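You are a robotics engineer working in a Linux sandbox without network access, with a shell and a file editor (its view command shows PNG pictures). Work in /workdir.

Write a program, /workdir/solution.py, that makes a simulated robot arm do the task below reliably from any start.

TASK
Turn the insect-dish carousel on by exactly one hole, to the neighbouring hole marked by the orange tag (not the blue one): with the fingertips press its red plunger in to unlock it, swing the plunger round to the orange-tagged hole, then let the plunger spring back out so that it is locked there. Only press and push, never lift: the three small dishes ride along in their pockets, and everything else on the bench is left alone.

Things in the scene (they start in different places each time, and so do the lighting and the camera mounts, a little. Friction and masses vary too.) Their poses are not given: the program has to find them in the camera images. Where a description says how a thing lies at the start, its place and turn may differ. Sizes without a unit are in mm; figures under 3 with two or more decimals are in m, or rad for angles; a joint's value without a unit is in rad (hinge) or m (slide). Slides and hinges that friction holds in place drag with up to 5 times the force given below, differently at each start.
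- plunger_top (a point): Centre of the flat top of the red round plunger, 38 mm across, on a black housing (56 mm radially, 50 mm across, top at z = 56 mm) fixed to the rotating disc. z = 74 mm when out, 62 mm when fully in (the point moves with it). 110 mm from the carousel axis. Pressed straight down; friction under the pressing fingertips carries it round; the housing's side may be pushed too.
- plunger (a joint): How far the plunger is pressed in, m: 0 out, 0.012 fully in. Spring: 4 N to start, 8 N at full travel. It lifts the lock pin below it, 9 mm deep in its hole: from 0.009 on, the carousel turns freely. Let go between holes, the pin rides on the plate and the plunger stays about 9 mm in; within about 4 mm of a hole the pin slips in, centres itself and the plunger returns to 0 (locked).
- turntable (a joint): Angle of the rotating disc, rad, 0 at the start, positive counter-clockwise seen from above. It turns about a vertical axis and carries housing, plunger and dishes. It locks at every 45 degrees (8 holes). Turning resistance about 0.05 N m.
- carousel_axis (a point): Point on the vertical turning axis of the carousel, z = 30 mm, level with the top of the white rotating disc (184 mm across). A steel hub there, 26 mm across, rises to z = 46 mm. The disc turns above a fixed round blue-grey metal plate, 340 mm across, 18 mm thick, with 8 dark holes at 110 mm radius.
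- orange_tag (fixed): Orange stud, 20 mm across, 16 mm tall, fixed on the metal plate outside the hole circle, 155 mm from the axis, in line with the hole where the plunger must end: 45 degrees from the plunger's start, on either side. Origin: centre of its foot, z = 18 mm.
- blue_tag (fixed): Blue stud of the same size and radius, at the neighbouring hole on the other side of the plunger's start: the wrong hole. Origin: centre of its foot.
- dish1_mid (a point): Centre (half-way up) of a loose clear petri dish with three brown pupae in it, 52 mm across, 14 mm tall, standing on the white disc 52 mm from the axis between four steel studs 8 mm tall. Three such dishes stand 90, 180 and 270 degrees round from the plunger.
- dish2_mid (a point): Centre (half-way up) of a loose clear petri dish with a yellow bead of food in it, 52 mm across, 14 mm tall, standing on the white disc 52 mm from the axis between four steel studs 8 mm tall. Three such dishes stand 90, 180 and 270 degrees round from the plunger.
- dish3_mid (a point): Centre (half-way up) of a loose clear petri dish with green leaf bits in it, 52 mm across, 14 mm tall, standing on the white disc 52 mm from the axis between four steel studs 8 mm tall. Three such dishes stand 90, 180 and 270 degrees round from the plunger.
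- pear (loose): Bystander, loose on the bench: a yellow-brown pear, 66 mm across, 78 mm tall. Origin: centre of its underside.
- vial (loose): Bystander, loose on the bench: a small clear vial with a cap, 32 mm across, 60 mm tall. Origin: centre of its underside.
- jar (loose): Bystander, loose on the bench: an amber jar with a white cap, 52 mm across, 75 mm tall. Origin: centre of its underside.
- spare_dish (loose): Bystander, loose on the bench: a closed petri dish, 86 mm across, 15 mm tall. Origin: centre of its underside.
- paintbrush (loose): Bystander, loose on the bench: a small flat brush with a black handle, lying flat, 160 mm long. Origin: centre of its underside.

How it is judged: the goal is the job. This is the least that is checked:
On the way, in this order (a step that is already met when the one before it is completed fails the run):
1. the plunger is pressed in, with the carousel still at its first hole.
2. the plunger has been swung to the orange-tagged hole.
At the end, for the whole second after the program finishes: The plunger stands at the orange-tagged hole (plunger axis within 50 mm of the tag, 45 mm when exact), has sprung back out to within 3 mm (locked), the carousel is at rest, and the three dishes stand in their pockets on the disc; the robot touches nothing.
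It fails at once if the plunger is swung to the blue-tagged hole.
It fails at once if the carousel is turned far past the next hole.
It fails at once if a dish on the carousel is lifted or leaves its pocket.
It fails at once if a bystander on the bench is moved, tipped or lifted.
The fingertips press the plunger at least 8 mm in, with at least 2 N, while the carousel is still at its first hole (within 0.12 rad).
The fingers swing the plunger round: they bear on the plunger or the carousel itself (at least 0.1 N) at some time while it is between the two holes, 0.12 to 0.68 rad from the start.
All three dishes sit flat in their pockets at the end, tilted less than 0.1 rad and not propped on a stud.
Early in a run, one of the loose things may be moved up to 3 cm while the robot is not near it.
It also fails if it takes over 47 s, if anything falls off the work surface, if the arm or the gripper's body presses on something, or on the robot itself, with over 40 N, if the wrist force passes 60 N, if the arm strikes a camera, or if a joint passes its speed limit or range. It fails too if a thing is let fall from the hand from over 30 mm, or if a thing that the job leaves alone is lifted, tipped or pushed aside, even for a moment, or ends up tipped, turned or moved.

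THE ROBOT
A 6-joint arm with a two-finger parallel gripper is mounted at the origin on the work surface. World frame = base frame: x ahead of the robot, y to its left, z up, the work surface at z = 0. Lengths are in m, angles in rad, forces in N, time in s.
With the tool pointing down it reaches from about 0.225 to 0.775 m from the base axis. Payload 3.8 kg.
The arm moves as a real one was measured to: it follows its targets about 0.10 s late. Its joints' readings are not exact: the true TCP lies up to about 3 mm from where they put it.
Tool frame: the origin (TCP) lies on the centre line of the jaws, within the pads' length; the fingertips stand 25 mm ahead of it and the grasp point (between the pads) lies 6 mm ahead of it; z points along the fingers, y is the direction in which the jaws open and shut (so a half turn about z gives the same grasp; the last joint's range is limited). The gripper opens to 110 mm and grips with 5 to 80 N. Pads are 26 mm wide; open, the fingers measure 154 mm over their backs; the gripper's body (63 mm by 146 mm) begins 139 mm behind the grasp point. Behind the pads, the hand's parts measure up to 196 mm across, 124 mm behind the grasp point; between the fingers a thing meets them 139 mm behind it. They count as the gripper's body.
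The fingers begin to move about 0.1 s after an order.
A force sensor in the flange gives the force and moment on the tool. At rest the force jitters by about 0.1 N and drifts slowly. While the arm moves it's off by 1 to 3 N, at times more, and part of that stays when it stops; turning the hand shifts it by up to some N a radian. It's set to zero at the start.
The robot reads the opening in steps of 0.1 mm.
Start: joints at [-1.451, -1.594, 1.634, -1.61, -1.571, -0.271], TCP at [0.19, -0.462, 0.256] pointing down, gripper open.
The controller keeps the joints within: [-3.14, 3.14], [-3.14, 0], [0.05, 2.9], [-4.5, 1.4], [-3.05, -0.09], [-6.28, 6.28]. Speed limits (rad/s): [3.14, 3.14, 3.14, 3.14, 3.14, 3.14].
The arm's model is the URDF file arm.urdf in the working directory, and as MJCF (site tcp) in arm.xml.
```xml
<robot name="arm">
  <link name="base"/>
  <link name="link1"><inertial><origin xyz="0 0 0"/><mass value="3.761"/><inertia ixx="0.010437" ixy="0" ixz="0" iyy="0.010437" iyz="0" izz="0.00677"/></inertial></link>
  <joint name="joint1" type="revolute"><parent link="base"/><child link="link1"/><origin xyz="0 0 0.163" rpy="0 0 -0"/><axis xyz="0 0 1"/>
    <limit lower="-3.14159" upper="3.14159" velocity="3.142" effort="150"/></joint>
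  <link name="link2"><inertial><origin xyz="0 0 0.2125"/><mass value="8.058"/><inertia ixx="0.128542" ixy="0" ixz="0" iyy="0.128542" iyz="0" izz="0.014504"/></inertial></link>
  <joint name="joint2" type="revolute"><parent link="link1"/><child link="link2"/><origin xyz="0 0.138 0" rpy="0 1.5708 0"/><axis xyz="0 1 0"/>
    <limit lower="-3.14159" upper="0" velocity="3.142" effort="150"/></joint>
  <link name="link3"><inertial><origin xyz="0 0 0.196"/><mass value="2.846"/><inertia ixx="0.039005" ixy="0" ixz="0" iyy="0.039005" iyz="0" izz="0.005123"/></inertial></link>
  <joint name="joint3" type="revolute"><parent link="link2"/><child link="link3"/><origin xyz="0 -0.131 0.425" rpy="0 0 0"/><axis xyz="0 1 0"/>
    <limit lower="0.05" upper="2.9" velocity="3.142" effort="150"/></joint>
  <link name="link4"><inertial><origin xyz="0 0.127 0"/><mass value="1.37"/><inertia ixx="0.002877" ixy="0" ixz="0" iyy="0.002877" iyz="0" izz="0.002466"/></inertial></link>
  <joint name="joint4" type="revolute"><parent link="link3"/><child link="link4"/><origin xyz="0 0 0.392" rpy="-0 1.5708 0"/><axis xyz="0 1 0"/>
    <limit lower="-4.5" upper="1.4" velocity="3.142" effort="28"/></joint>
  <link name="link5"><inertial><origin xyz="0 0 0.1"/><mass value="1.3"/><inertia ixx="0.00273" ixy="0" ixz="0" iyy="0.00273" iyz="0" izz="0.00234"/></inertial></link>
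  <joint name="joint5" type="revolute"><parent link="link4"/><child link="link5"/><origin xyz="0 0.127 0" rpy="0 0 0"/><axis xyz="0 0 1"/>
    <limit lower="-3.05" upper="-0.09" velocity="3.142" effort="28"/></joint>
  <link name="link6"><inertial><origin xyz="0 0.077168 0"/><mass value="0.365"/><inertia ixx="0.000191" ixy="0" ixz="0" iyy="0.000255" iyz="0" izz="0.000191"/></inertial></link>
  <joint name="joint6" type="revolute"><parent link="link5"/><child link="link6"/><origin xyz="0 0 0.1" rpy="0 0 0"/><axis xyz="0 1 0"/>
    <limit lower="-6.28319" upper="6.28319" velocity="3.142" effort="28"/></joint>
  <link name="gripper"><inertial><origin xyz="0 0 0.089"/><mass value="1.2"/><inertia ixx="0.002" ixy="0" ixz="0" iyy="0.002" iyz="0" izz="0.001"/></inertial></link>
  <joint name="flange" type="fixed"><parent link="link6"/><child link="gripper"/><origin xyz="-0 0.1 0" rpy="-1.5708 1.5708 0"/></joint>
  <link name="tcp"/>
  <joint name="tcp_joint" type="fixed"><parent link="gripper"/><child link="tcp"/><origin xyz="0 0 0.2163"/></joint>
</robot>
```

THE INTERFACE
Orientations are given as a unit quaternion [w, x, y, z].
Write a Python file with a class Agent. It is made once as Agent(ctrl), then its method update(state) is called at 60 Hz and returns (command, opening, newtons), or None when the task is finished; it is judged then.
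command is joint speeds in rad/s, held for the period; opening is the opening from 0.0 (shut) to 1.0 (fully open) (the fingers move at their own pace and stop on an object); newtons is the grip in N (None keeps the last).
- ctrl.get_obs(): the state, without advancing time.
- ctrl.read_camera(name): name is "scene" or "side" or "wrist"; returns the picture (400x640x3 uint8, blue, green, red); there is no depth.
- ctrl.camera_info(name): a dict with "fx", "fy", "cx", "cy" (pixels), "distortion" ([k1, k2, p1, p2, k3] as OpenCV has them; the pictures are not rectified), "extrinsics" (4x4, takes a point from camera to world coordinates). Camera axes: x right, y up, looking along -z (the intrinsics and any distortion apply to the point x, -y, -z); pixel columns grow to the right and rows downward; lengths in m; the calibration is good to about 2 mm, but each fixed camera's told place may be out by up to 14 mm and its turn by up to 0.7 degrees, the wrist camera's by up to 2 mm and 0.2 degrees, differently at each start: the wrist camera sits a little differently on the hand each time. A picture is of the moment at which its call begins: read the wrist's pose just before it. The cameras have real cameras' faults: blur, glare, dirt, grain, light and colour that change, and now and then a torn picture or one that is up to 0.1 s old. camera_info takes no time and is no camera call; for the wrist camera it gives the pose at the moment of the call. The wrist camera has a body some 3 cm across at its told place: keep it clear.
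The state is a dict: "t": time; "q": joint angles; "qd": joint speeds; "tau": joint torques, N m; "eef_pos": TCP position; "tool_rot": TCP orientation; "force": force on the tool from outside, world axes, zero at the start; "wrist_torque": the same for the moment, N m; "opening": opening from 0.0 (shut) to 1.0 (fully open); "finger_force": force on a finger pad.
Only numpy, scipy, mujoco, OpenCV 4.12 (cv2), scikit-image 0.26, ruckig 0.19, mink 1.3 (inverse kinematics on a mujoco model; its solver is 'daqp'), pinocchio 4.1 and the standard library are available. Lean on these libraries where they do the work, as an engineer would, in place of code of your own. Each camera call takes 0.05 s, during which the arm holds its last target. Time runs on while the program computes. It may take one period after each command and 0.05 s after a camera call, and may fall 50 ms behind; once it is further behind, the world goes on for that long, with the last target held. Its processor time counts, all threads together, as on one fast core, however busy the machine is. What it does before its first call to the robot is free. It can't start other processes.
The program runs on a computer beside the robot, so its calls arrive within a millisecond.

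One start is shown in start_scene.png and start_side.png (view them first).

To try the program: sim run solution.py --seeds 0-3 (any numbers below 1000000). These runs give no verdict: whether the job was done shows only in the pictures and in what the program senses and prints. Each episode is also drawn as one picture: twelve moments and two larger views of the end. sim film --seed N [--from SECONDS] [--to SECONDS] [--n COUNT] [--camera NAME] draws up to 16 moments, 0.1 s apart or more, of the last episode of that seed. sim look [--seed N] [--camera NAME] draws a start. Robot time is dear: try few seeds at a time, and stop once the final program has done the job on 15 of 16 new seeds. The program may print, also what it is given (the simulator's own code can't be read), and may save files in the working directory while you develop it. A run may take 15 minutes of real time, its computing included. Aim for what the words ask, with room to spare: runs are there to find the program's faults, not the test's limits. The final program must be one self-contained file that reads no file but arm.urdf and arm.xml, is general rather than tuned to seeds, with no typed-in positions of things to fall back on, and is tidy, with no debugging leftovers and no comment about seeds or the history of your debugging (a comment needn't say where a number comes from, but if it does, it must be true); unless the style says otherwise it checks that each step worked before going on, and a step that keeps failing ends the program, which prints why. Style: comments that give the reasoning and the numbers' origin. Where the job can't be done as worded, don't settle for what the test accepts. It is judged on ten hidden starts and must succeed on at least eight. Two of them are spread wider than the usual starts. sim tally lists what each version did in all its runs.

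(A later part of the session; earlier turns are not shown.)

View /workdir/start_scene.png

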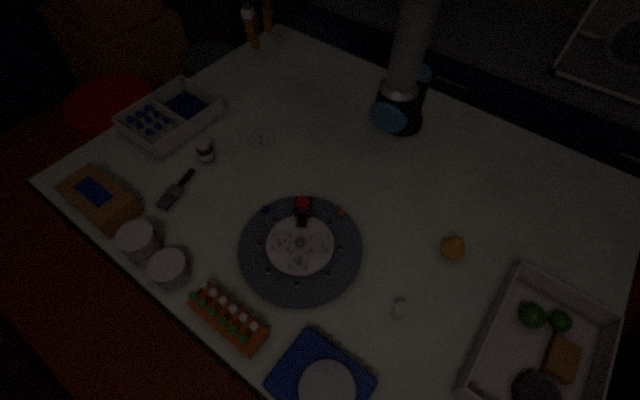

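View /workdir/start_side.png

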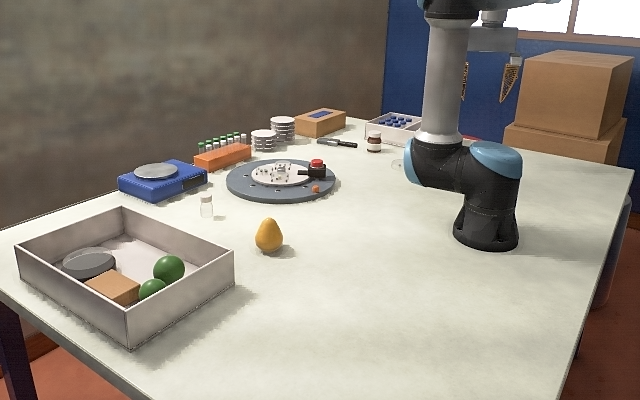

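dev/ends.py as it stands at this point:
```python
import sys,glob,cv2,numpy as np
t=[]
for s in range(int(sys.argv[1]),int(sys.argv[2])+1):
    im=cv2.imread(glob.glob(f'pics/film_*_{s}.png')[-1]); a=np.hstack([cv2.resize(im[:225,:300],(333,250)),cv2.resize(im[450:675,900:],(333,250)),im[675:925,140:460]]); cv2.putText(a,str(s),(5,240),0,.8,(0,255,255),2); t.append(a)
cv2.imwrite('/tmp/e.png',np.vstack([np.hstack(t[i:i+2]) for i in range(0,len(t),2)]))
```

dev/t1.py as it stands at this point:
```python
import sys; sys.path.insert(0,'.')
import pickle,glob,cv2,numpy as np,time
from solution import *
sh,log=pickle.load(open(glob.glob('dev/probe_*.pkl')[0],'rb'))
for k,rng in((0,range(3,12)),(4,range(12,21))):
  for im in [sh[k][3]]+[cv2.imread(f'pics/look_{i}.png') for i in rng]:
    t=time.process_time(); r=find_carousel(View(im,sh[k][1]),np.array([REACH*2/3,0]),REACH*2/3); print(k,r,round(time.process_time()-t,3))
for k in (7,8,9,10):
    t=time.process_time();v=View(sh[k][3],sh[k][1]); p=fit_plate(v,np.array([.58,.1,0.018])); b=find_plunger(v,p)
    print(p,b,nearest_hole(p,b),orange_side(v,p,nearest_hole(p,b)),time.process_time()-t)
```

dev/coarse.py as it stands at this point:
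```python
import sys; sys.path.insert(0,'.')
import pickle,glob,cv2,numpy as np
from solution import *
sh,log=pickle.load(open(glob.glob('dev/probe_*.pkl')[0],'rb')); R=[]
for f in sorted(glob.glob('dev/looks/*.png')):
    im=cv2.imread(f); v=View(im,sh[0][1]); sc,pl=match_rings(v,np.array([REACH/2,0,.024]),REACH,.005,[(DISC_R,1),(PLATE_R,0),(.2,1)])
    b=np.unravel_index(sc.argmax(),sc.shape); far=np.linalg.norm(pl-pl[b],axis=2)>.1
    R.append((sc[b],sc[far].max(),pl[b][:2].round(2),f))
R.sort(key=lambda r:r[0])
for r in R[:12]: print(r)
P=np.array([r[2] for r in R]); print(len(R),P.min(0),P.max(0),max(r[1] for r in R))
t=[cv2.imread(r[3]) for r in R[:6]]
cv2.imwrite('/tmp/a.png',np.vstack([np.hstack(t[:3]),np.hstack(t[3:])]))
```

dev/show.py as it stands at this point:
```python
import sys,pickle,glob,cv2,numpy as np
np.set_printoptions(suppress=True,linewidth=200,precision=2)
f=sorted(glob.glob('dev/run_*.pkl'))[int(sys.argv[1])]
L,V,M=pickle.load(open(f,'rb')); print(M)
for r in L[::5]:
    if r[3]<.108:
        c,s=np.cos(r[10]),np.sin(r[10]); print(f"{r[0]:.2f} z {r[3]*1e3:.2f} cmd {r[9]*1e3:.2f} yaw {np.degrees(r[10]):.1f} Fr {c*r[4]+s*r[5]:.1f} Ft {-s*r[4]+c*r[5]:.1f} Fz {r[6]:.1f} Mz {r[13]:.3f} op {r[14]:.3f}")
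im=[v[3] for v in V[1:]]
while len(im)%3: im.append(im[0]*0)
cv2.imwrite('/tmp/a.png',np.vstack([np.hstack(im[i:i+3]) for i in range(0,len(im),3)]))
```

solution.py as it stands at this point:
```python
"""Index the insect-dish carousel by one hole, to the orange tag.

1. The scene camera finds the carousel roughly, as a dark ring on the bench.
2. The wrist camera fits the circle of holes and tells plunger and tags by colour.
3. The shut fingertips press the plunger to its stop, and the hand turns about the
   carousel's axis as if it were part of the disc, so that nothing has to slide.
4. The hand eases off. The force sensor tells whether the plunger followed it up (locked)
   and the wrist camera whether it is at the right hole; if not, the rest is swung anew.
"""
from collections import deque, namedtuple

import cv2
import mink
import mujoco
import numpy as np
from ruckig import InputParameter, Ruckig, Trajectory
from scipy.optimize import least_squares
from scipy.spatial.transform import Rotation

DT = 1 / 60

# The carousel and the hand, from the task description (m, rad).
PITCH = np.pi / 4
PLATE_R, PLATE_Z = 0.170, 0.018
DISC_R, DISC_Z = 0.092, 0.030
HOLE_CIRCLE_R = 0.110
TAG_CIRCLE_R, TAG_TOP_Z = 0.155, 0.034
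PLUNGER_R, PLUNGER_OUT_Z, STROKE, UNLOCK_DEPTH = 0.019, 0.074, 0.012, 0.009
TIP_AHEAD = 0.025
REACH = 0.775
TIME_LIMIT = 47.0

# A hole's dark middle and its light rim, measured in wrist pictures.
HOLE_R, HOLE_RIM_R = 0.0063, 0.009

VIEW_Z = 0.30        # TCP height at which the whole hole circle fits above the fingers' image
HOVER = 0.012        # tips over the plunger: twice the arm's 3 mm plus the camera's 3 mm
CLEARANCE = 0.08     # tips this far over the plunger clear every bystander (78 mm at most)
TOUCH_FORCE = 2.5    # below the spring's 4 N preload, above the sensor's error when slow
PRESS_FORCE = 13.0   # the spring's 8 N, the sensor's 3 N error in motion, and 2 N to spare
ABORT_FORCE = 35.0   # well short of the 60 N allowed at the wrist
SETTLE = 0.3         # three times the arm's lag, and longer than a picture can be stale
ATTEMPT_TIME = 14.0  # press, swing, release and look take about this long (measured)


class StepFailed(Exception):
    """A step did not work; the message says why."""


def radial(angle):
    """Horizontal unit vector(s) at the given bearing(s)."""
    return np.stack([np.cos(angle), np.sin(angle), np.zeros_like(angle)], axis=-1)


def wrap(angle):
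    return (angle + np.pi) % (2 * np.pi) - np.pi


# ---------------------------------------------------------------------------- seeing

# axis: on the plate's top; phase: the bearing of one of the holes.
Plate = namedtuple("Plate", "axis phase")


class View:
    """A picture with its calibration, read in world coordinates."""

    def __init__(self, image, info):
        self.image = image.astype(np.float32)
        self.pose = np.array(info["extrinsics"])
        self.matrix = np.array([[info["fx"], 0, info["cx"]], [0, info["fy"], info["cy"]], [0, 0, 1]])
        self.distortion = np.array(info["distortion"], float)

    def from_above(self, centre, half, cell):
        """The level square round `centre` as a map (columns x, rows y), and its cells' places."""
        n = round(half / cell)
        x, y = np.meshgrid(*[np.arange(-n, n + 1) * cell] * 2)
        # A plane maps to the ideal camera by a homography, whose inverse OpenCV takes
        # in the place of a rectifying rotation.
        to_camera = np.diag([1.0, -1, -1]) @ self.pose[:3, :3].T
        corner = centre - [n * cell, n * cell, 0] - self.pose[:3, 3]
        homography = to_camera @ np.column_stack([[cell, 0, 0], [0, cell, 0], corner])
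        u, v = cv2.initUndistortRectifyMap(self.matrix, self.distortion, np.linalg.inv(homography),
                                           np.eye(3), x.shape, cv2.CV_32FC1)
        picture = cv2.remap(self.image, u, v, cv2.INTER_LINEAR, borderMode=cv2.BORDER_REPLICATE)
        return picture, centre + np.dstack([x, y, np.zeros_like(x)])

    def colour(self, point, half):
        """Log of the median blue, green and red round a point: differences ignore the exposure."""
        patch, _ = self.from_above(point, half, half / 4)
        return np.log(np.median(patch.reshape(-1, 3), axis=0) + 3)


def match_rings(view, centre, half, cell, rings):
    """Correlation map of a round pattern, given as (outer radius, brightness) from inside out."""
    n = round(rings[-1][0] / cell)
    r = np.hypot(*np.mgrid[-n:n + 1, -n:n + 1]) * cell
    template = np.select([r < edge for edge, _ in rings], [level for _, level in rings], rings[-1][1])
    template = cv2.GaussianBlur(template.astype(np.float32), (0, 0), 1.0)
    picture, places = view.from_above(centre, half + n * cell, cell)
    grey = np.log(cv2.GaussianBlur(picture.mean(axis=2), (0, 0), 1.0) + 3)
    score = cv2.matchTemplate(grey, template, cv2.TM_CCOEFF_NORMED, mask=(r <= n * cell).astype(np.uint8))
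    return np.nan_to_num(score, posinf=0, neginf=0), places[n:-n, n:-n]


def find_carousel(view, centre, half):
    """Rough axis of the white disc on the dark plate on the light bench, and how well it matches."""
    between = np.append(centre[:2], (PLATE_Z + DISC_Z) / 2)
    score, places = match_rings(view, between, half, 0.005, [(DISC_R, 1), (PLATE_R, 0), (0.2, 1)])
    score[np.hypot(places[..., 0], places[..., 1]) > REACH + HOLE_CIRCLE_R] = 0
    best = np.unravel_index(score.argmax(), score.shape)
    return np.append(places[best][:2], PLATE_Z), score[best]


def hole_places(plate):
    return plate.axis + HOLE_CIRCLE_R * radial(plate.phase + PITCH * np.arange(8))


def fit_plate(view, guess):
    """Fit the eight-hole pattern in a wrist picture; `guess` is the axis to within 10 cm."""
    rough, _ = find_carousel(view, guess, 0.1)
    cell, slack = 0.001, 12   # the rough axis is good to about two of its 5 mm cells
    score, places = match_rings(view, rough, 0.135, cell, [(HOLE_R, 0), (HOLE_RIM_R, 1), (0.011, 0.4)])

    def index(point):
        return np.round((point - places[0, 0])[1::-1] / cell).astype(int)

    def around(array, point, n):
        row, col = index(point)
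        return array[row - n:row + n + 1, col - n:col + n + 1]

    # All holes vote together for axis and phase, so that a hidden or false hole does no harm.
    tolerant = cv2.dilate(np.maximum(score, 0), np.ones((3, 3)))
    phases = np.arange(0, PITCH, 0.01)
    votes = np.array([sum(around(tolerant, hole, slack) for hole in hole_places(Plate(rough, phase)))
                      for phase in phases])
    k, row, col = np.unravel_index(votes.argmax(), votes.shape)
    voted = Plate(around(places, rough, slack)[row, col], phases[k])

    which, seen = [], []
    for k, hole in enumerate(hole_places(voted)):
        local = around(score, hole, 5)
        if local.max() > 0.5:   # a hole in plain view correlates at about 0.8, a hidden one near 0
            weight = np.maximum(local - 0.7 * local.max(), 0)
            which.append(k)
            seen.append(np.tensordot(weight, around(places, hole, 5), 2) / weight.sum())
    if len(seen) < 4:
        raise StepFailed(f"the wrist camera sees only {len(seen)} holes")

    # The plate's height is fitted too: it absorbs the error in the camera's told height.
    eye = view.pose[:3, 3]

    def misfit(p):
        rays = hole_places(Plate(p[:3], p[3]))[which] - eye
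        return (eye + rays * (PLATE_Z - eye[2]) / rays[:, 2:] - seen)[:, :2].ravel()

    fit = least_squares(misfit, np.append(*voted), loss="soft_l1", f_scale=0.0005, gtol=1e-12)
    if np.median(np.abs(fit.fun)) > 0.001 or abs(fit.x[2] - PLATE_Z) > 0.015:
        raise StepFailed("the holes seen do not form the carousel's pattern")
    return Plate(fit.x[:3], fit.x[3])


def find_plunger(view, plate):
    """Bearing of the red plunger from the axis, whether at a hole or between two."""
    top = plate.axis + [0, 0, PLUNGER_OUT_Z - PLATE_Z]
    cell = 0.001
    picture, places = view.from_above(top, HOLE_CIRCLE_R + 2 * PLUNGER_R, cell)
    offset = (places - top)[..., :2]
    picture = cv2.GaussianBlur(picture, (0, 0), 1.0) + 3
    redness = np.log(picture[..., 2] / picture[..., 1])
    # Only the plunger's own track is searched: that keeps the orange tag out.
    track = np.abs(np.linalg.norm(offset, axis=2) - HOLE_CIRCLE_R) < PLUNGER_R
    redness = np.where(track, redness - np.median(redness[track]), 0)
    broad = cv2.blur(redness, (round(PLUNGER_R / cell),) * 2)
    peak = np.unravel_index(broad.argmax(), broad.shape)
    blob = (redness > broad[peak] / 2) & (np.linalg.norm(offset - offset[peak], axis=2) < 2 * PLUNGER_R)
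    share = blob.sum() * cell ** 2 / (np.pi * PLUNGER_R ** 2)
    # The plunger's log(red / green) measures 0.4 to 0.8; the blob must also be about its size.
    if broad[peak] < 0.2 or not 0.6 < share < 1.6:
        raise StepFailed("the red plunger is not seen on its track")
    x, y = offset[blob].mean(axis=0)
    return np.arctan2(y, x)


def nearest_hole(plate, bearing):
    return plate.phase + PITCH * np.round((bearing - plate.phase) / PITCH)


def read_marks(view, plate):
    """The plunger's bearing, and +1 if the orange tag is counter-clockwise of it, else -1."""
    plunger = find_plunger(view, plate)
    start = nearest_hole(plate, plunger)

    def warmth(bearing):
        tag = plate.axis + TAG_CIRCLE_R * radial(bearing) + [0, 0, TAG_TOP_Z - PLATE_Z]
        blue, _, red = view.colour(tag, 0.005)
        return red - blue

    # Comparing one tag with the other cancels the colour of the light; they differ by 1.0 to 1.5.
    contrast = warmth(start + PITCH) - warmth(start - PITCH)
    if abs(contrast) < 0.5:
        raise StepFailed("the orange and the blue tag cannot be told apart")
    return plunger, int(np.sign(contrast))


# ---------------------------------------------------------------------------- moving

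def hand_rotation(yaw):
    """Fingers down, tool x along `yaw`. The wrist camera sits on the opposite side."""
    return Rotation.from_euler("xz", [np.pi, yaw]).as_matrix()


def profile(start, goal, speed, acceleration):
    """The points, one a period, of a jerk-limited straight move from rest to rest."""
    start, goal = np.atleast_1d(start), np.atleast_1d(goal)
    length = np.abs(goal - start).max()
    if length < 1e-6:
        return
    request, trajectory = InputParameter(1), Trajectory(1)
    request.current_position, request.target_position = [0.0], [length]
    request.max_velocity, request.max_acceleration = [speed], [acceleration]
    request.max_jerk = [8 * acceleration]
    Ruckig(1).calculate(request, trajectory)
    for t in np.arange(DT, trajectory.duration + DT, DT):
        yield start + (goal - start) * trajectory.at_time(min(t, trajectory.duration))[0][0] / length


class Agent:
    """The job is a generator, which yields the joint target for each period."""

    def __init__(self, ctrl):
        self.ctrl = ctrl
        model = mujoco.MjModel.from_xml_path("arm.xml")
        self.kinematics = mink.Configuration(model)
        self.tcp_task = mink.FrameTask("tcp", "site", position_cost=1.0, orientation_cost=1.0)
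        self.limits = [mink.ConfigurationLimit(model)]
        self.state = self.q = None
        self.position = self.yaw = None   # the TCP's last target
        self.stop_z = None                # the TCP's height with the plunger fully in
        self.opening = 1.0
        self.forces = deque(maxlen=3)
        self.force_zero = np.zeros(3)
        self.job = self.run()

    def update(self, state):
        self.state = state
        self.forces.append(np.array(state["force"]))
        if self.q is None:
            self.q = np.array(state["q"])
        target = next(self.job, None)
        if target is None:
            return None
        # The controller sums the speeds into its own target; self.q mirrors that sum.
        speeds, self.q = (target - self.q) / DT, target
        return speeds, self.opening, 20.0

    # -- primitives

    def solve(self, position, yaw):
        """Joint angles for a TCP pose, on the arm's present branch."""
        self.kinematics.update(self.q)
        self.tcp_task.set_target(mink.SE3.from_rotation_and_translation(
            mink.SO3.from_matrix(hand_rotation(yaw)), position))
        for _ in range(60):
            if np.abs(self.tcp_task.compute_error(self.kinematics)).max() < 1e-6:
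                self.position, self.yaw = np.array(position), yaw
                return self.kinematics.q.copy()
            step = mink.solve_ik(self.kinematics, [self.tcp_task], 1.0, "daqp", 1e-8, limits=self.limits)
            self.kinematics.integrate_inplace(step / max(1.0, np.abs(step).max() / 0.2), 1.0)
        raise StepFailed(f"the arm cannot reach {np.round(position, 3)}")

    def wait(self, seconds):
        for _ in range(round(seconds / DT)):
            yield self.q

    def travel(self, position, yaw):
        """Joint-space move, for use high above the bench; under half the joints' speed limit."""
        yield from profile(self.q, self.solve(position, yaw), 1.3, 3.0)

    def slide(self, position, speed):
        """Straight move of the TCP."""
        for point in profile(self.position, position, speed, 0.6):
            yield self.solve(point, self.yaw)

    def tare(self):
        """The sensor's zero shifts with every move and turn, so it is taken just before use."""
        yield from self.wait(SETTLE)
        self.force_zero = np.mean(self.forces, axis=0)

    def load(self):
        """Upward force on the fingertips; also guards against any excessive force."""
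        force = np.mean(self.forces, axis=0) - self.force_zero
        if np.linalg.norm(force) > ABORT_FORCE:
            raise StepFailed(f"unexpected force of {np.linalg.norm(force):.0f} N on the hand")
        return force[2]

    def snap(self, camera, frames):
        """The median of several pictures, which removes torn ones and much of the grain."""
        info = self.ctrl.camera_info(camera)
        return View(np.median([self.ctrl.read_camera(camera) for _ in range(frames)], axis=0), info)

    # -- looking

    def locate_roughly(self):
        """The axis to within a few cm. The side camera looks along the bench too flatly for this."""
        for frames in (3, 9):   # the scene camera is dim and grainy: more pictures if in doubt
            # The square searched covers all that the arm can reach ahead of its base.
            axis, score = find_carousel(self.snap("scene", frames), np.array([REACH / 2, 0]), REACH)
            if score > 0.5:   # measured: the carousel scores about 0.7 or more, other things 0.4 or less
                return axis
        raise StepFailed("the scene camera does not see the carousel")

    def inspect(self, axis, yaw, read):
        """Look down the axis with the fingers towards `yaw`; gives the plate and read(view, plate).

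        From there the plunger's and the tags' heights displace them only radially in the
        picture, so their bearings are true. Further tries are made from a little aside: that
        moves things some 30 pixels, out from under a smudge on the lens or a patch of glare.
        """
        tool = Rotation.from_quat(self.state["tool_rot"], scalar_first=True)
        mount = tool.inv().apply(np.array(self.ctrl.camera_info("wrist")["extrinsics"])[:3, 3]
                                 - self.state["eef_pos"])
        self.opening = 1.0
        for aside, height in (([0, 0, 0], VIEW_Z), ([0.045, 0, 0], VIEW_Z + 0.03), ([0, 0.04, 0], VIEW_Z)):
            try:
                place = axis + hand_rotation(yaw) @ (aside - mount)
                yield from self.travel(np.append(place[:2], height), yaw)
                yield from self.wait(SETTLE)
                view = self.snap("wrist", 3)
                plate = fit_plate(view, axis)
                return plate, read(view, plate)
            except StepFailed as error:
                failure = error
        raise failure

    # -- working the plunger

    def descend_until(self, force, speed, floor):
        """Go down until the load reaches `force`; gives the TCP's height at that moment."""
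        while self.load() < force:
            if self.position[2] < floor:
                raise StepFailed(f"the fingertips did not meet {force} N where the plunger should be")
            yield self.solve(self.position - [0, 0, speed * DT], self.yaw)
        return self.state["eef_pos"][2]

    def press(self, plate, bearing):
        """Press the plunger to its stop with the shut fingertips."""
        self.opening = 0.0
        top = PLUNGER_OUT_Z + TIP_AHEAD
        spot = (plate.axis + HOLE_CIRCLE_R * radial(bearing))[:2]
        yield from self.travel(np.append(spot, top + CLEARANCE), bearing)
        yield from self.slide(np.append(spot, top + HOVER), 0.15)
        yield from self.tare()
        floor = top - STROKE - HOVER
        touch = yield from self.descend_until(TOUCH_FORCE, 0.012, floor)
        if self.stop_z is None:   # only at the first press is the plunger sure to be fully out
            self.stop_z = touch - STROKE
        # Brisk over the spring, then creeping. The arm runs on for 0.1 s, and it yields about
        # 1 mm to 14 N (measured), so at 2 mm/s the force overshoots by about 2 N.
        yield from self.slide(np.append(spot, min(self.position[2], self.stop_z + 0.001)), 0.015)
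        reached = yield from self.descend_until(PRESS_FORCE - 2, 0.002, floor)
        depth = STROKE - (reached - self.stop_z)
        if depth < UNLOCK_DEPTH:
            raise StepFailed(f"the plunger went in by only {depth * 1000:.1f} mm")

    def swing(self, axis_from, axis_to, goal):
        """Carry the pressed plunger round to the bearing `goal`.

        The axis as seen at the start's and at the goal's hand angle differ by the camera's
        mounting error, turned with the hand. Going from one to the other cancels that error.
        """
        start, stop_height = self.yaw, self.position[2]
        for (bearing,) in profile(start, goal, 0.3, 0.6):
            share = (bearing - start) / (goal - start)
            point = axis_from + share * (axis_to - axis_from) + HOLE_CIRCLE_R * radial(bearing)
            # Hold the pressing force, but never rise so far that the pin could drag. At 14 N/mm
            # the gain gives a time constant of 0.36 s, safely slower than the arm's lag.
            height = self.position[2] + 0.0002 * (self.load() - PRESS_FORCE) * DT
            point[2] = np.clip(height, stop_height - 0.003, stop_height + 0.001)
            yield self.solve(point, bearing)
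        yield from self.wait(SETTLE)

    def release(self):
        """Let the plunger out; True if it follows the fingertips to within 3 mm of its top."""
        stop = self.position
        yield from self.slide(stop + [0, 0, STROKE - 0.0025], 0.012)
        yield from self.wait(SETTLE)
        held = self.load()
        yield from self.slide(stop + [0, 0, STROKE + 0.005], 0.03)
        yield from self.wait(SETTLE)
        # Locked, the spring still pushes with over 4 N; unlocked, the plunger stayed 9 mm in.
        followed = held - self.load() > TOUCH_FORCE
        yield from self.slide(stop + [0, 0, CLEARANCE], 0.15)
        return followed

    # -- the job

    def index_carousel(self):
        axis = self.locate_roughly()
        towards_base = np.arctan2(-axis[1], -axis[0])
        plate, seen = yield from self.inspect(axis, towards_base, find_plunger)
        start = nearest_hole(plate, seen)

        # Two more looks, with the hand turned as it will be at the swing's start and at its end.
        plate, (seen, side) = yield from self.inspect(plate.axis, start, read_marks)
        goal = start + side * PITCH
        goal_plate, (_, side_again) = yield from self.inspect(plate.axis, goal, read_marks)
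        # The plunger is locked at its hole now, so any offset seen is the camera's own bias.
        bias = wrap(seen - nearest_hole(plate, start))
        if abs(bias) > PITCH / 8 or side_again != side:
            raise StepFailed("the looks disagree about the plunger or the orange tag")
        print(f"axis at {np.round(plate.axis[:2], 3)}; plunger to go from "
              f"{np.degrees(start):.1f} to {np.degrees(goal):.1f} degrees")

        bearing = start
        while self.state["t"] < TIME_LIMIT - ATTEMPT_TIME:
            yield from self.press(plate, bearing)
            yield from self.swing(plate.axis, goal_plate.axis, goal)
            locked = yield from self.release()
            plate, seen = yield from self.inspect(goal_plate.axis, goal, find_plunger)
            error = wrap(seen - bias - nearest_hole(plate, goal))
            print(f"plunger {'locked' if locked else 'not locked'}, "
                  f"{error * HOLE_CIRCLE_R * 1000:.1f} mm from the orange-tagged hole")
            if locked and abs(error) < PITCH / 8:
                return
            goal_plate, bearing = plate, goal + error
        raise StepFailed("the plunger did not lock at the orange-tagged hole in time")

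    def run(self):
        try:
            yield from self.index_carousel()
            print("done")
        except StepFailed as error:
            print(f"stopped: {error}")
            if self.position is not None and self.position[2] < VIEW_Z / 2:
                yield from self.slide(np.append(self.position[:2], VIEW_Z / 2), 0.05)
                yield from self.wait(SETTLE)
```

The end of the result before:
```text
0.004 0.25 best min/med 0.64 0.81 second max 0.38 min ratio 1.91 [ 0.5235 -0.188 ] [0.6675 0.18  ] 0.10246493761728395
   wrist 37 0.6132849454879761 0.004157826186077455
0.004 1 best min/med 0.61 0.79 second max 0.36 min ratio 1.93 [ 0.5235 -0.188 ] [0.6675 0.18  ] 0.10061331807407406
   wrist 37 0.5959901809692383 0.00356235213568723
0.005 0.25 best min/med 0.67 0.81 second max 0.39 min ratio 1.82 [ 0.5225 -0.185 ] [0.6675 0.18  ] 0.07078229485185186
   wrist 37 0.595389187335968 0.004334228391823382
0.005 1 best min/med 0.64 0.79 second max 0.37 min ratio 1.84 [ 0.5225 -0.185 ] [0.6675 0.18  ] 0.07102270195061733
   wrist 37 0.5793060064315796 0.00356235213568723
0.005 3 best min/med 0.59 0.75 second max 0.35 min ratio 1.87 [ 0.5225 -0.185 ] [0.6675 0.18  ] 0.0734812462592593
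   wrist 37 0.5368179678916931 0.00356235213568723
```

```bash
cd /workdir; python3 - <<'EOF'
s=open('solution.py').read()
def rep(a,b):
    global s
    assert s.count(a)==1,a
    s=s.replace(a,b)
a=s.index("def match_rings("); b=s.index("def hole_places(")
s=s[:a]+'''def log_grey(picture):
    """Smoothed log brightness: its differences do not depend on the exposure."""
    return np.log(cv2.GaussianBlur(picture.mean(axis=2), (0, 0), 1.0) + 3)


def find_carousel(view, centre, half):
    """Rough axis, as the common centre of the disc's and the plate's round edges.

    Only the edges' directions count, since glare can make the metal plate as light as the bench.
    """
    cell = 0.005
    n = round(PLATE_R / cell) + 3
    y, x = np.mgrid[-n:n + 1, -n:n + 1] * cell
    score = 0

    def channels(field):
        return np.dstack([field.real, field.imag]).astype(np.float32)

    for radius, z in ((DISC_R, DISC_Z), (PLATE_R, PLATE_Z)):
        picture, places = view.from_above(np.append(centre[:2], z), half + n * cell, cell)
        down, across = np.gradient(log_grey(picture))
        # Squaring doubles the angle, which makes light-to-dark and dark-to-light alike.
        # Slopes under 2 % a cell are mostly grain, and fade out.
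        edges = (across + 1j * down) ** 2 / (across ** 2 + down ** 2 + 0.02 ** 2)
        ring = np.exp(-0.5 * ((np.hypot(x, y) - radius) / cell) ** 2)
        circle = ring / ring.sum() * np.exp(2j * np.arctan2(y, x))
        score = score + cv2.matchTemplate(channels(edges), channels(circle), cv2.TM_CCORR)
    return places[n:-n, n:-n][np.unravel_index(score.argmax(), score.shape)]


def match_holes(view, centre, half, cell):
    """Map of the likeness to a hole (dark middle, light rim, grey plate), and its cells' places."""
    n = round((HOLE_RIM_R + 0.002) / cell)
    r = np.hypot(*np.mgrid[-n:n + 1, -n:n + 1]) * cell
    template = np.select([r < HOLE_R, r < HOLE_RIM_R], [0, 1], 0.4).astype(np.float32)
    picture, places = view.from_above(centre, half + n * cell, cell)
    score = cv2.matchTemplate(log_grey(picture), cv2.GaussianBlur(template, (0, 0), 1.0),
                              cv2.TM_CCOEFF_NORMED, mask=(r <= n * cell).astype(np.uint8))
    return np.nan_to_num(score, posinf=0, neginf=0), places[n:-n, n:-n]


'''+s[b:]
rep("rough, _ = find_carousel","rough = find_carousel")
rep("match_rings(view, rough, 0.135, cell, [(HOLE_R, 0), (HOLE_RIM_R, 1), (0.011, 0.4)])","match_holes(view, rough, HOLE_CIRCLE_R + 0.025, cell)")
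rep("cell, slack = 0.001, 12   # the rough axis is good to about two of its 5 mm cells","cell, slack = 0.001, 12   # in cells: over twice the rough axis's 5 mm resolution")
a=s.index("    def locate_roughly"); b=s.index("    def inspect")
s=s[:a]+s[b:]
rep("        axis = self.locate_roughly()\n",'''        # The scene camera gives the axis to a few cm, searching all the arm can reach ahead of
        # its base; the wrist camera's fit then checks it. The side camera's view is too flat.
        axis = find_carousel(self.snap("scene", 5), np.array([REACH / 2, 0]), REACH)
''')
rep("roughly, as a dark ring on the bench.","roughly, by its two round edges.")
open('solution.py','w').write(s)
EOF
cat > dev/t2.py <<'EOF'
import sys; sys.path.insert(0,'.')
import pickle,glob
from solution import *
sh,log=pickle.load(open(glob.glob('dev/probe_*.pkl')[0],'rb'))
P=np.array([find_carousel(View(cv2.imread(f),sh[0][1]),np.array([REACH/2,0]),REACH) for f in glob.glob('dev/looks/*.png')]); print(P.min(0),P.max(0))
n=0
for f in sorted(glob.glob('dev/run_*.pkl')):
    for c,info,_,im in pickle.load(open(f,'rb'))[1][1:]:
        v=View(im,info)
        if v.pose[2,3]>.35: find_plunger(v,fit_plate(v,v.pose[:3,3])); n+=1
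print(n)
EOF
python3 dev/t2.py && sim run solution.py --seeds 52009 && sim run solution.py --seeds 7300-7307 && python3 dev/ends.py 7300 7307
```

View /tmp/e.png

```text
[ 0.5225 -0.185   0.018 ] [0.6675 0.18   0.018 ]
37
seed 52009: ran (19.18 s)
  peaks (forces smoothed over 0.04 s; joint_speed as a share of its limit): {'wrist_N': 15.0, 'joint_speed': 0.41}
  printed:
    axis at [ 0.558 -0.161]; plunger to go from -167.3 to -122.3 degrees
    plunger locked, 1.2 mm from the orange-tagged hole
    done
seed 52009 drawn, picture: /workdir/pics/film_25_52009.png
1 run
seed 7300: ran (20.02 s)
  peaks (forces smoothed over 0.04 s; joint_speed as a share of its limit): {'wrist_N': 15.8, 'joint_speed': 0.41}
  printed:
    axis at [ 0.611 -0.084]; plunger to go from 107.1 to 62.1 degrees
    plunger locked, -0.3 mm from the orange-tagged hole
    done
seed 7301: ran (19.85 s)
  peaks (forces smoothed over 0.04 s; joint_speed as a share of its limit): {'wrist_N': 17.1, 'joint_speed': 0.41}
  printed:
    axis at [ 0.575 -0.074]; plunger to go from 129.4 to 174.4 degrees
    plunger locked, 0.6 mm from the orange-tagged hole
    done
seed 7302: ran (19.45 s)
  peaks (forces smoothed over 0.04 s; joint_speed as a share of its limit): {'wrist_N': 14.11, 'joint_speed': 0.41}
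  printed:
    axis at [ 0.616 -0.016]; plunger to go from 159.4 to 204.4 degrees
    plunger locked, 0.9 mm from the orange-tagged hole
    done
seed 7303: ran (20.45 s)
  peaks (forces smoothed over 0.04 s; joint_speed as a share of its limit): {'wrist_N': 18.42, 'joint_speed': 0.41}
  printed:
    axis at [0.635 0.017]; plunger to go from 113.9 to 158.9 degrees
    plunger locked, -0.3 mm from the orange-tagged hole
    done
seed 7304: ran (18.92 s)
  peaks (forces smoothed over 0.04 s; joint_speed as a share of its limit): {'wrist_N': 13.38, 'joint_speed': 0.41}
  printed:
    axis at [ 0.566 -0.112]; plunger to go from 176.2 to 221.2 degrees
    plunger locked, 0.4 mm from the orange-tagged hole
    done
seed 7305: ran (19.55 s)
  peaks (forces smoothed over 0.04 s; joint_speed as a share of its limit): {'wrist_N': 14.68, 'joint_speed': 0.41}
  printed:
    axis at [0.646 0.005]; plunger to go from 161.8 to 206.8 degrees
    plunger locked, 0.4 mm from the orange-tagged hole
    done
seed 7306: ran (19.23 s)
  peaks (forces smoothed over 0.04 s; joint_speed as a share of its limit): {'wrist_N': 14.62, 'joint_speed': 0.41}
  printed:
    axis at [ 0.561 -0.069]; plunger to go from 153.9 to 108.9 degrees
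    plunger locked, -0.9 mm from the orange-tagged hole
    done
seed 7307: ran (20.07 s)
  peaks (forces smoothed over 0.04 s; joint_speed as a share of its limit): {'wrist_N': 16.32, 'joint_speed': 0.41}
  printed:
    axis at [0.619 0.035]; plunger to go from 138.3 to 183.3 degrees
    plunger locked, 0.8 mm from the orange-tagged hole
    done
seed 7300 drawn, picture: /workdir/pics/film_33_7300.png
seed 7301 drawn, picture: /workdir/pics/film_33_7301.png
seed 7302 drawn, picture: /workdir/pics/film_33_7302.png
seed 7303 drawn, picture: /workdir/pics/film_33_7303.png
seed 7304 drawn, picture: /workdir/pics/film_33_7304.png
seed 7305 drawn, picture: /workdir/pics/film_33_7305.png
seed 7306 drawn, picture: /workdir/pics/film_33_7306.png
seed 7307 drawn, picture: /workdir/pics/film_33_7307.png
8 run
```

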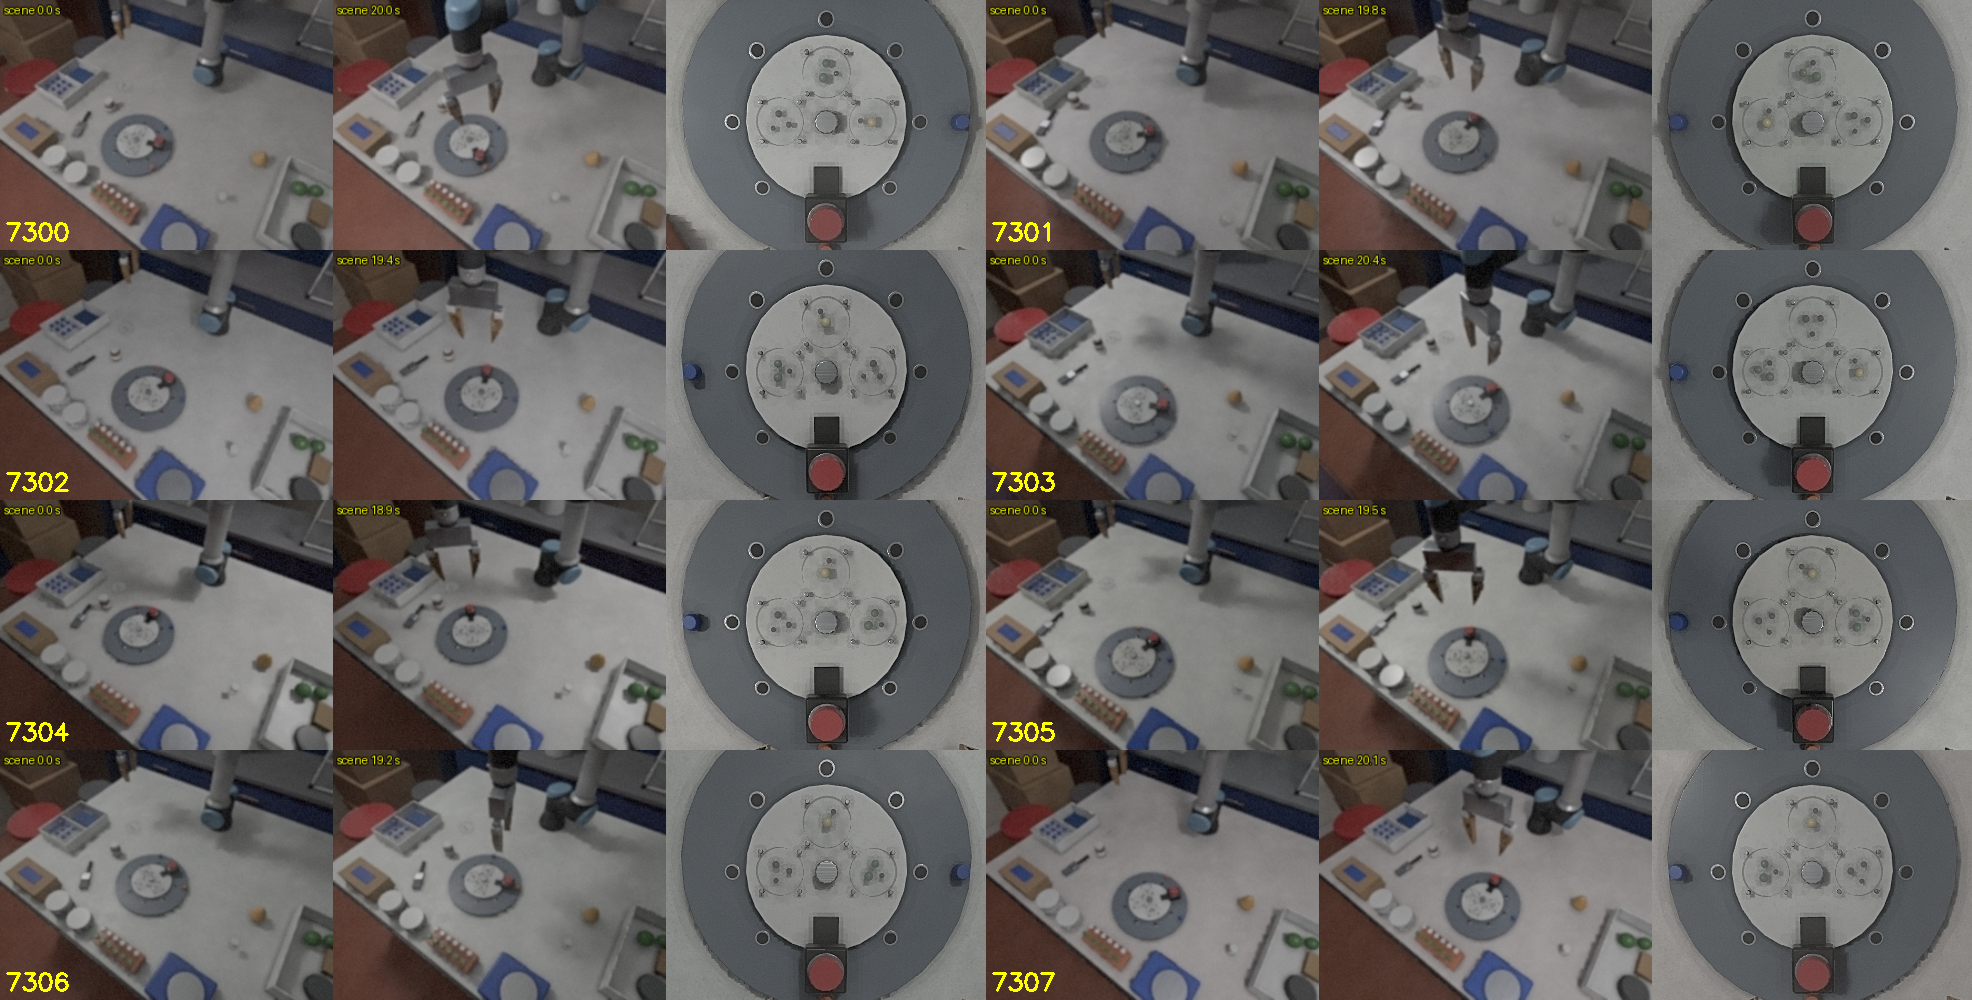

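```bash
cd /workdir; sim run solution.py --seeds 880410-880417 | grep -v drawn; python3 dev/ends.py 880410 880417; sim tally | tail -1; sed -n '/^# ---.* seeing/,/^# ---.* moving/p' solution.py
```

View /tmp/e.png

```text
seed 880410: ran (19.72 s)
  peaks (forces smoothed over 0.04 s; joint_speed as a share of its limit): {'wrist_N': 14.59, 'joint_speed': 0.41}
  printed:
    axis at [0.583 0.168]; plunger to go from -135.6 to -90.6 degrees
    plunger locked, 0.8 mm from the orange-tagged hole
    done
seed 880411: ran (20.22 s)
  peaks (forces smoothed over 0.04 s; joint_speed as a share of its limit): {'wrist_N': 16.1, 'joint_speed': 0.41}
  printed:
    axis at [ 0.588 -0.08 ]; plunger to go from 94.7 to 49.7 degrees
    plunger locked, -1.2 mm from the orange-tagged hole
    done
seed 880412: ran (19.68 s)
  peaks (forces smoothed over 0.04 s; joint_speed as a share of its limit): {'wrist_N': 14.86, 'joint_speed': 0.41}
  printed:
    axis at [0.651 0.006]; plunger to go from -140.8 to -95.8 degrees
    plunger locked, 0.8 mm from the orange-tagged hole
    done
seed 880413: ran (19.55 s)
  peaks (forces smoothed over 0.04 s; joint_speed as a share of its limit): {'wrist_N': 14.42, 'joint_speed': 0.41}
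  printed:
    axis at [0.623 0.035]; plunger to go from -143.0 to -98.0 degrees
    plunger locked, 0.8 mm from the orange-tagged hole
    done
seed 880414: ran (18.87 s)
  peaks (forces smoothed over 0.04 s; joint_speed as a share of its limit): {'wrist_N': 13.82, 'joint_speed': 0.41}
  printed:
    axis at [ 0.625 -0.162]; plunger to go from 161.8 to 116.8 degrees
    plunger locked, -0.9 mm from the orange-tagged hole
    done
seed 880415: ran (19.53 s)
  peaks (forces smoothed over 0.04 s; joint_speed as a share of its limit): {'wrist_N': 14.5, 'joint_speed': 0.41}
  printed:
    axis at [ 0.581 -0.128]; plunger to go from 124.3 to 79.3 degrees
    plunger locked, -0.9 mm from the orange-tagged hole
    done
seed 880416: ran (19.23 s)
  peaks (forces smoothed over 0.04 s; joint_speed as a share of its limit): {'wrist_N': 14.14, 'joint_speed': 0.41}
  printed:
    axis at [0.539 0.057]; plunger to go from 176.4 to 131.4 degrees
    plunger locked, -0.9 mm from the orange-tagged hole
    done
seed 880417: ran (19.98 s)
  peaks (forces smoothed over 0.04 s; joint_speed as a share of its limit): {'wrist_N': 17.48, 'joint_speed': 0.41}
  printed:
    axis at [0.605 0.04 ]; plunger to go from -128.0 to -173.0 degrees
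    plunger locked, -0.7 mm from the orange-tagged hole
    done
8 run
version 8, solution.py as it stands: 17 runs, on seeds 7300-7307,52009,880410-880417; peak wrist force 18 N, highest fall 0 mm, largest shift of a thing to be left alone 0 mm
# ---------------------------------------------------------------------------- seeing

# axis: on the plate's top; phase: the bearing of one of the holes.
Plate = namedtuple("Plate", "axis phase")


class View:
    """A picture with its calibration, read in world coordinates."""

    def __init__(self, image, info):
        self.image = image.astype(np.float32)
        self.pose = np.array(info["extrinsics"])
        self.matrix = np.array([[info["fx"], 0, info["cx"]], [0, info["fy"], info["cy"]], [0, 0, 1]])
        self.distortion = np.array(info["distortion"], float)

    def from_above(self, centre, half, cell):
        """The level square round `centre` as a map (columns x, rows y), and its cells' places."""
        n = round(half / cell)
        x, y = np.meshgrid(*[np.arange(-n, n + 1) * cell] * 2)
        # A plane maps to the ideal camera by a homography, whose inverse OpenCV takes
        # in the place of a rectifying rotation.
        to_camera = np.diag([1.0, -1, -1]) @ self.pose[:3, :3].T
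        corner = centre - [n * cell, n * cell, 0] - self.pose[:3, 3]
        homography = to_camera @ np.column_stack([[cell, 0, 0], [0, cell, 0], corner])
        u, v = cv2.initUndistortRectifyMap(self.matrix, self.distortion, np.linalg.inv(homography),
                                           np.eye(3), x.shape, cv2.CV_32FC1)
        picture = cv2.remap(self.image, u, v, cv2.INTER_LINEAR, borderMode=cv2.BORDER_REPLICATE)
        return picture, centre + np.dstack([x, y, np.zeros_like(x)])

    def colour(self, point, half):
        """Log of the median blue, green and red round a point: differences ignore the exposure."""
        patch, _ = self.from_above(point, half, half / 4)
        return np.log(np.median(patch.reshape(-1, 3), axis=0) + 3)


def log_grey(picture):
    """Smoothed log brightness: its differences do not depend on the exposure."""
    return np.log(cv2.GaussianBlur(picture.mean(axis=2), (0, 0), 1.0) + 3)


def find_carousel(view, centre, half):
    """Rough axis, as the common centre of the disc's and the plate's round edges.

    Only the edges' directions count, since glare can make the metal plate as light as the bench.
    """
    cell = 0.005
    n = round(PLATE_R / cell) + 3
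    y, x = np.mgrid[-n:n + 1, -n:n + 1] * cell
    score = 0

    def channels(field):
        return np.dstack([field.real, field.imag]).astype(np.float32)

    for radius, z in ((DISC_R, DISC_Z), (PLATE_R, PLATE_Z)):
        picture, places = view.from_above(np.append(centre[:2], z), half + n * cell, cell)
        down, across = np.gradient(log_grey(picture))
        # Squaring doubles the angle, which makes light-to-dark and dark-to-light alike.
        # Slopes under 2 % a cell are mostly grain, and fade out.
        edges = (across + 1j * down) ** 2 / (across ** 2 + down ** 2 + 0.02 ** 2)
        ring = np.exp(-0.5 * ((np.hypot(x, y) - radius) / cell) ** 2)
        circle = ring / ring.sum() * np.exp(2j * np.arctan2(y, x))
        score = score + cv2.matchTemplate(channels(edges), channels(circle), cv2.TM_CCORR)
    return places[n:-n, n:-n][np.unravel_index(score.argmax(), score.shape)]


def match_holes(view, centre, half, cell):
    """Map of the likeness to a hole (dark middle, light rim, grey plate), and its cells' places."""
    n = round((HOLE_RIM_R + 0.002) / cell)
    r = np.hypot(*np.mgrid[-n:n + 1, -n:n + 1]) * cell
    template = np.select([r < HOLE_R, r < HOLE_RIM_R], [0, 1], 0.4).astype(np.float32)
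    picture, places = view.from_above(centre, half + n * cell, cell)
    score = cv2.matchTemplate(log_grey(picture), cv2.GaussianBlur(template, (0, 0), 1.0),
                              cv2.TM_CCOEFF_NORMED, mask=(r <= n * cell).astype(np.uint8))
    return np.nan_to_num(score, posinf=0, neginf=0), places[n:-n, n:-n]


def hole_places(plate):
    return plate.axis + HOLE_CIRCLE_R * radial(plate.phase + PITCH * np.arange(8))


def fit_plate(view, guess):
    """Fit the eight-hole pattern in a wrist picture; `guess` is the axis to within 10 cm."""
    rough = find_carousel(view, guess, 0.1)
    cell, slack = 0.001, 12   # in cells: over twice the rough axis's 5 mm resolution
    score, places = match_holes(view, rough, HOLE_CIRCLE_R + 0.025, cell)

    def index(point):
        return np.round((point - places[0, 0])[1::-1] / cell).astype(int)

    def around(array, point, n):
        row, col = index(point)
        return array[row - n:row + n + 1, col - n:col + n + 1]

    # All holes vote together for axis and phase, so that a hidden or false hole does no harm.
    tolerant = cv2.dilate(np.maximum(score, 0), np.ones((3, 3)))
    phases = np.arange(0, PITCH, 0.01)
    votes = np.array([sum(around(tolerant, hole, slack) for hole in hole_places(Plate(rough, phase)))
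                      for phase in phases])
    k, row, col = np.unravel_index(votes.argmax(), votes.shape)
    voted = Plate(around(places, rough, slack)[row, col], phases[k])

    which, seen = [], []
    for k, hole in enumerate(hole_places(voted)):
        local = around(score, hole, 5)
        if local.max() > 0.5:   # a hole in plain view correlates at about 0.8, a hidden one near 0
            weight = np.maximum(local - 0.7 * local.max(), 0)
            which.append(k)
            seen.append(np.tensordot(weight, around(places, hole, 5), 2) / weight.sum())
    if len(seen) < 4:
        raise StepFailed(f"the wrist camera sees only {len(seen)} holes")

    # The plate's height is fitted too: it absorbs the error in the camera's told height.
    eye = view.pose[:3, 3]

    def misfit(p):
        rays = hole_places(Plate(p[:3], p[3]))[which] - eye
        return (eye + rays * (PLATE_Z - eye[2]) / rays[:, 2:] - seen)[:, :2].ravel()

    fit = least_squares(misfit, np.append(*voted), loss="soft_l1", f_scale=0.0005, gtol=1e-12)
    if np.median(np.abs(fit.fun)) > 0.001 or abs(fit.x[2] - PLATE_Z) > 0.015:
        raise StepFailed("the holes seen do not form the carousel's pattern")
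    return Plate(fit.x[:3], fit.x[3])


def find_plunger(view, plate):
    """Bearing of the red plunger from the axis, whether at a hole or between two."""
    top = plate.axis + [0, 0, PLUNGER_OUT_Z - PLATE_Z]
    cell = 0.001
    picture, places = view.from_above(top, HOLE_CIRCLE_R + 2 * PLUNGER_R, cell)
    offset = (places - top)[..., :2]
    picture = cv2.GaussianBlur(picture, (0, 0), 1.0) + 3
    redness = np.log(picture[..., 2] / picture[..., 1])
    # Only the plunger's own track is searched: that keeps the orange tag out.
    track = np.abs(np.linalg.norm(offset, axis=2) - HOLE_CIRCLE_R) < PLUNGER_R
    redness = np.where(track, redness - np.median(redness[track]), 0)
    broad = cv2.blur(redness, (round(PLUNGER_R / cell),) * 2)
    peak = np.unravel_index(broad.argmax(), broad.shape)
    blob = (redness > broad[peak] / 2) & (np.linalg.norm(offset - offset[peak], axis=2) < 2 * PLUNGER_R)
    share = blob.sum() * cell ** 2 / (np.pi * PLUNGER_R ** 2)
    # The plunger's log(red / green) measures 0.4 to 0.8; the blob must also be about its size.
    if broad[peak] < 0.2 or not 0.6 < share < 1.6:
        raise StepFailed("the red plunger is not seen on its track")
    x, y = offset[blob].mean(axis=0)
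    return np.arctan2(y, x)


def nearest_hole(plate, bearing):
    return plate.phase + PITCH * np.round((bearing - plate.phase) / PITCH)


def read_marks(view, plate):
    """The plunger's bearing, and +1 if the orange tag is counter-clockwise of it, else -1."""
    plunger = find_plunger(view, plate)
    start = nearest_hole(plate, plunger)

    def warmth(bearing):
        tag = plate.axis + TAG_CIRCLE_R * radial(bearing) + [0, 0, TAG_TOP_Z - PLATE_Z]
        blue, _, red = view.colour(tag, 0.005)
        return red - blue

    # Comparing one tag with the other cancels the colour of the light; they differ by 1.0 to 1.5.
    contrast = warmth(start + PITCH) - warmth(start - PITCH)
    if abs(contrast) < 0.5:
        raise StepFailed("the orange and the blue tag cannot be told apart")
    return plunger, int(np.sign(contrast))


# ---------------------------------------------------------------------------- moving
```

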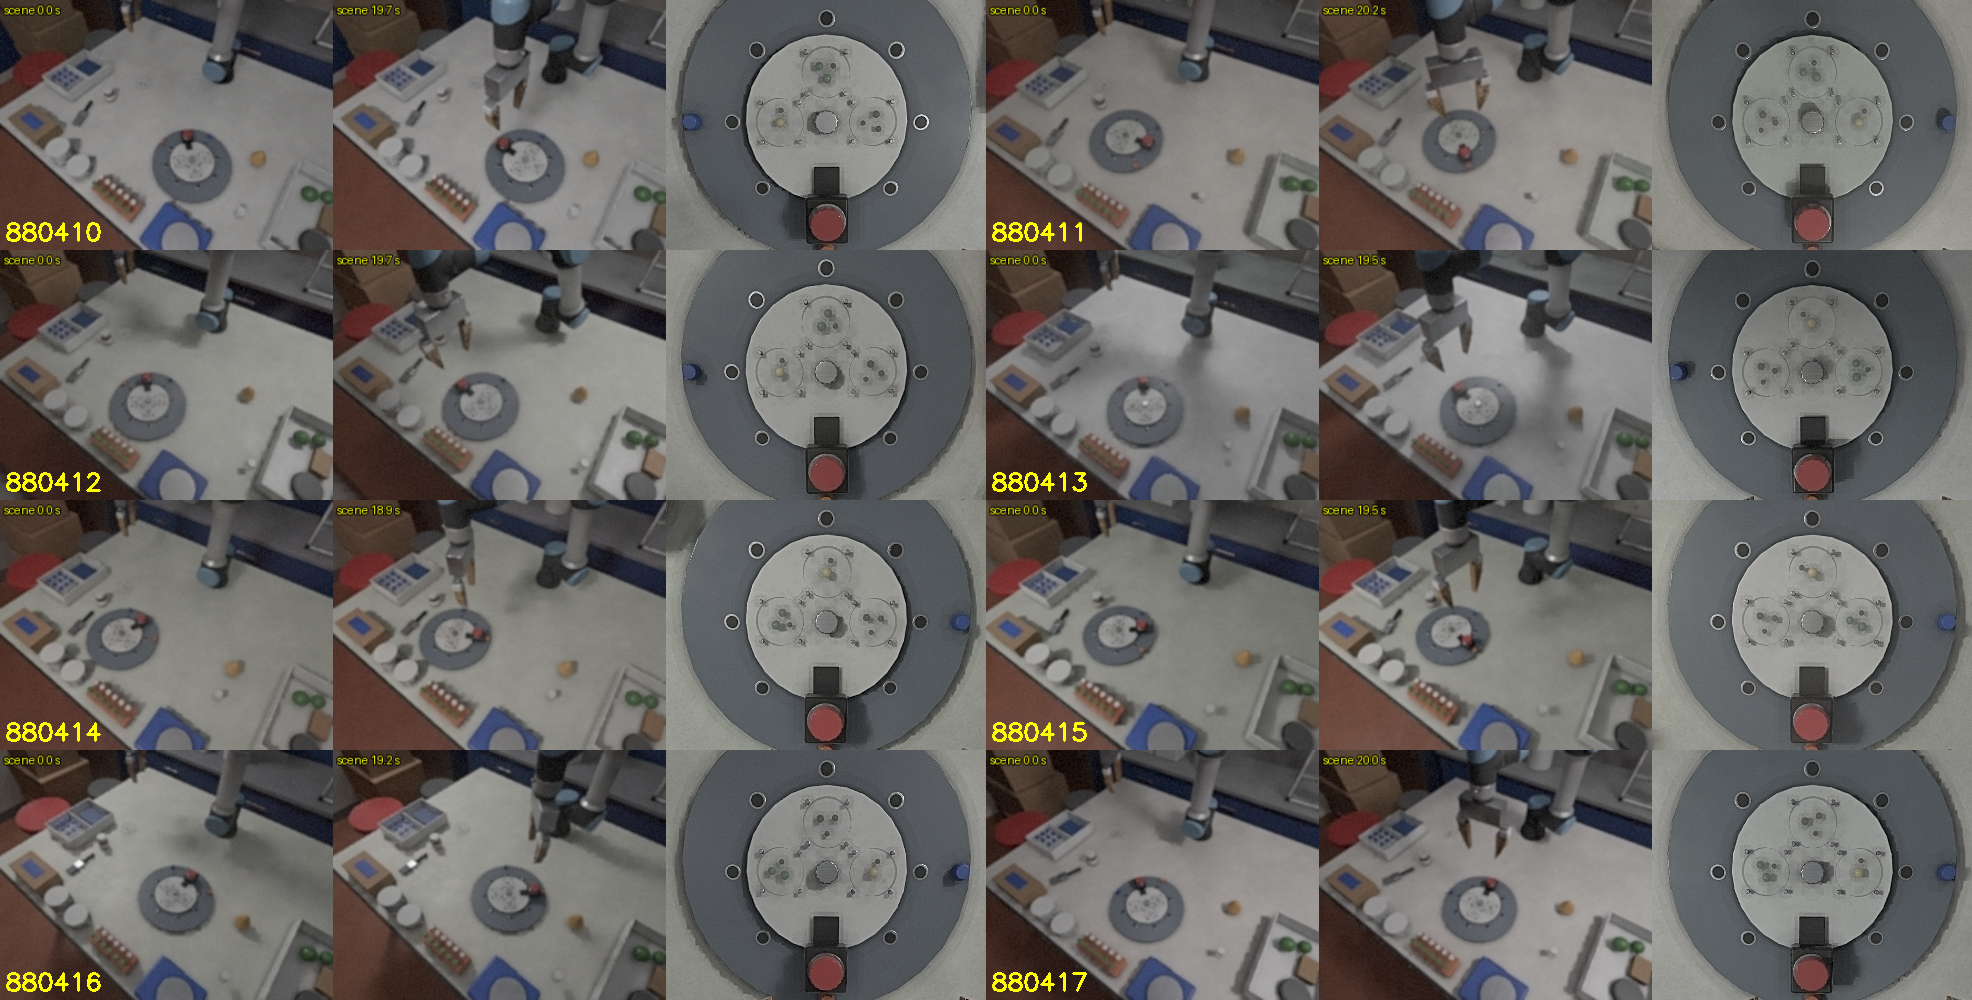

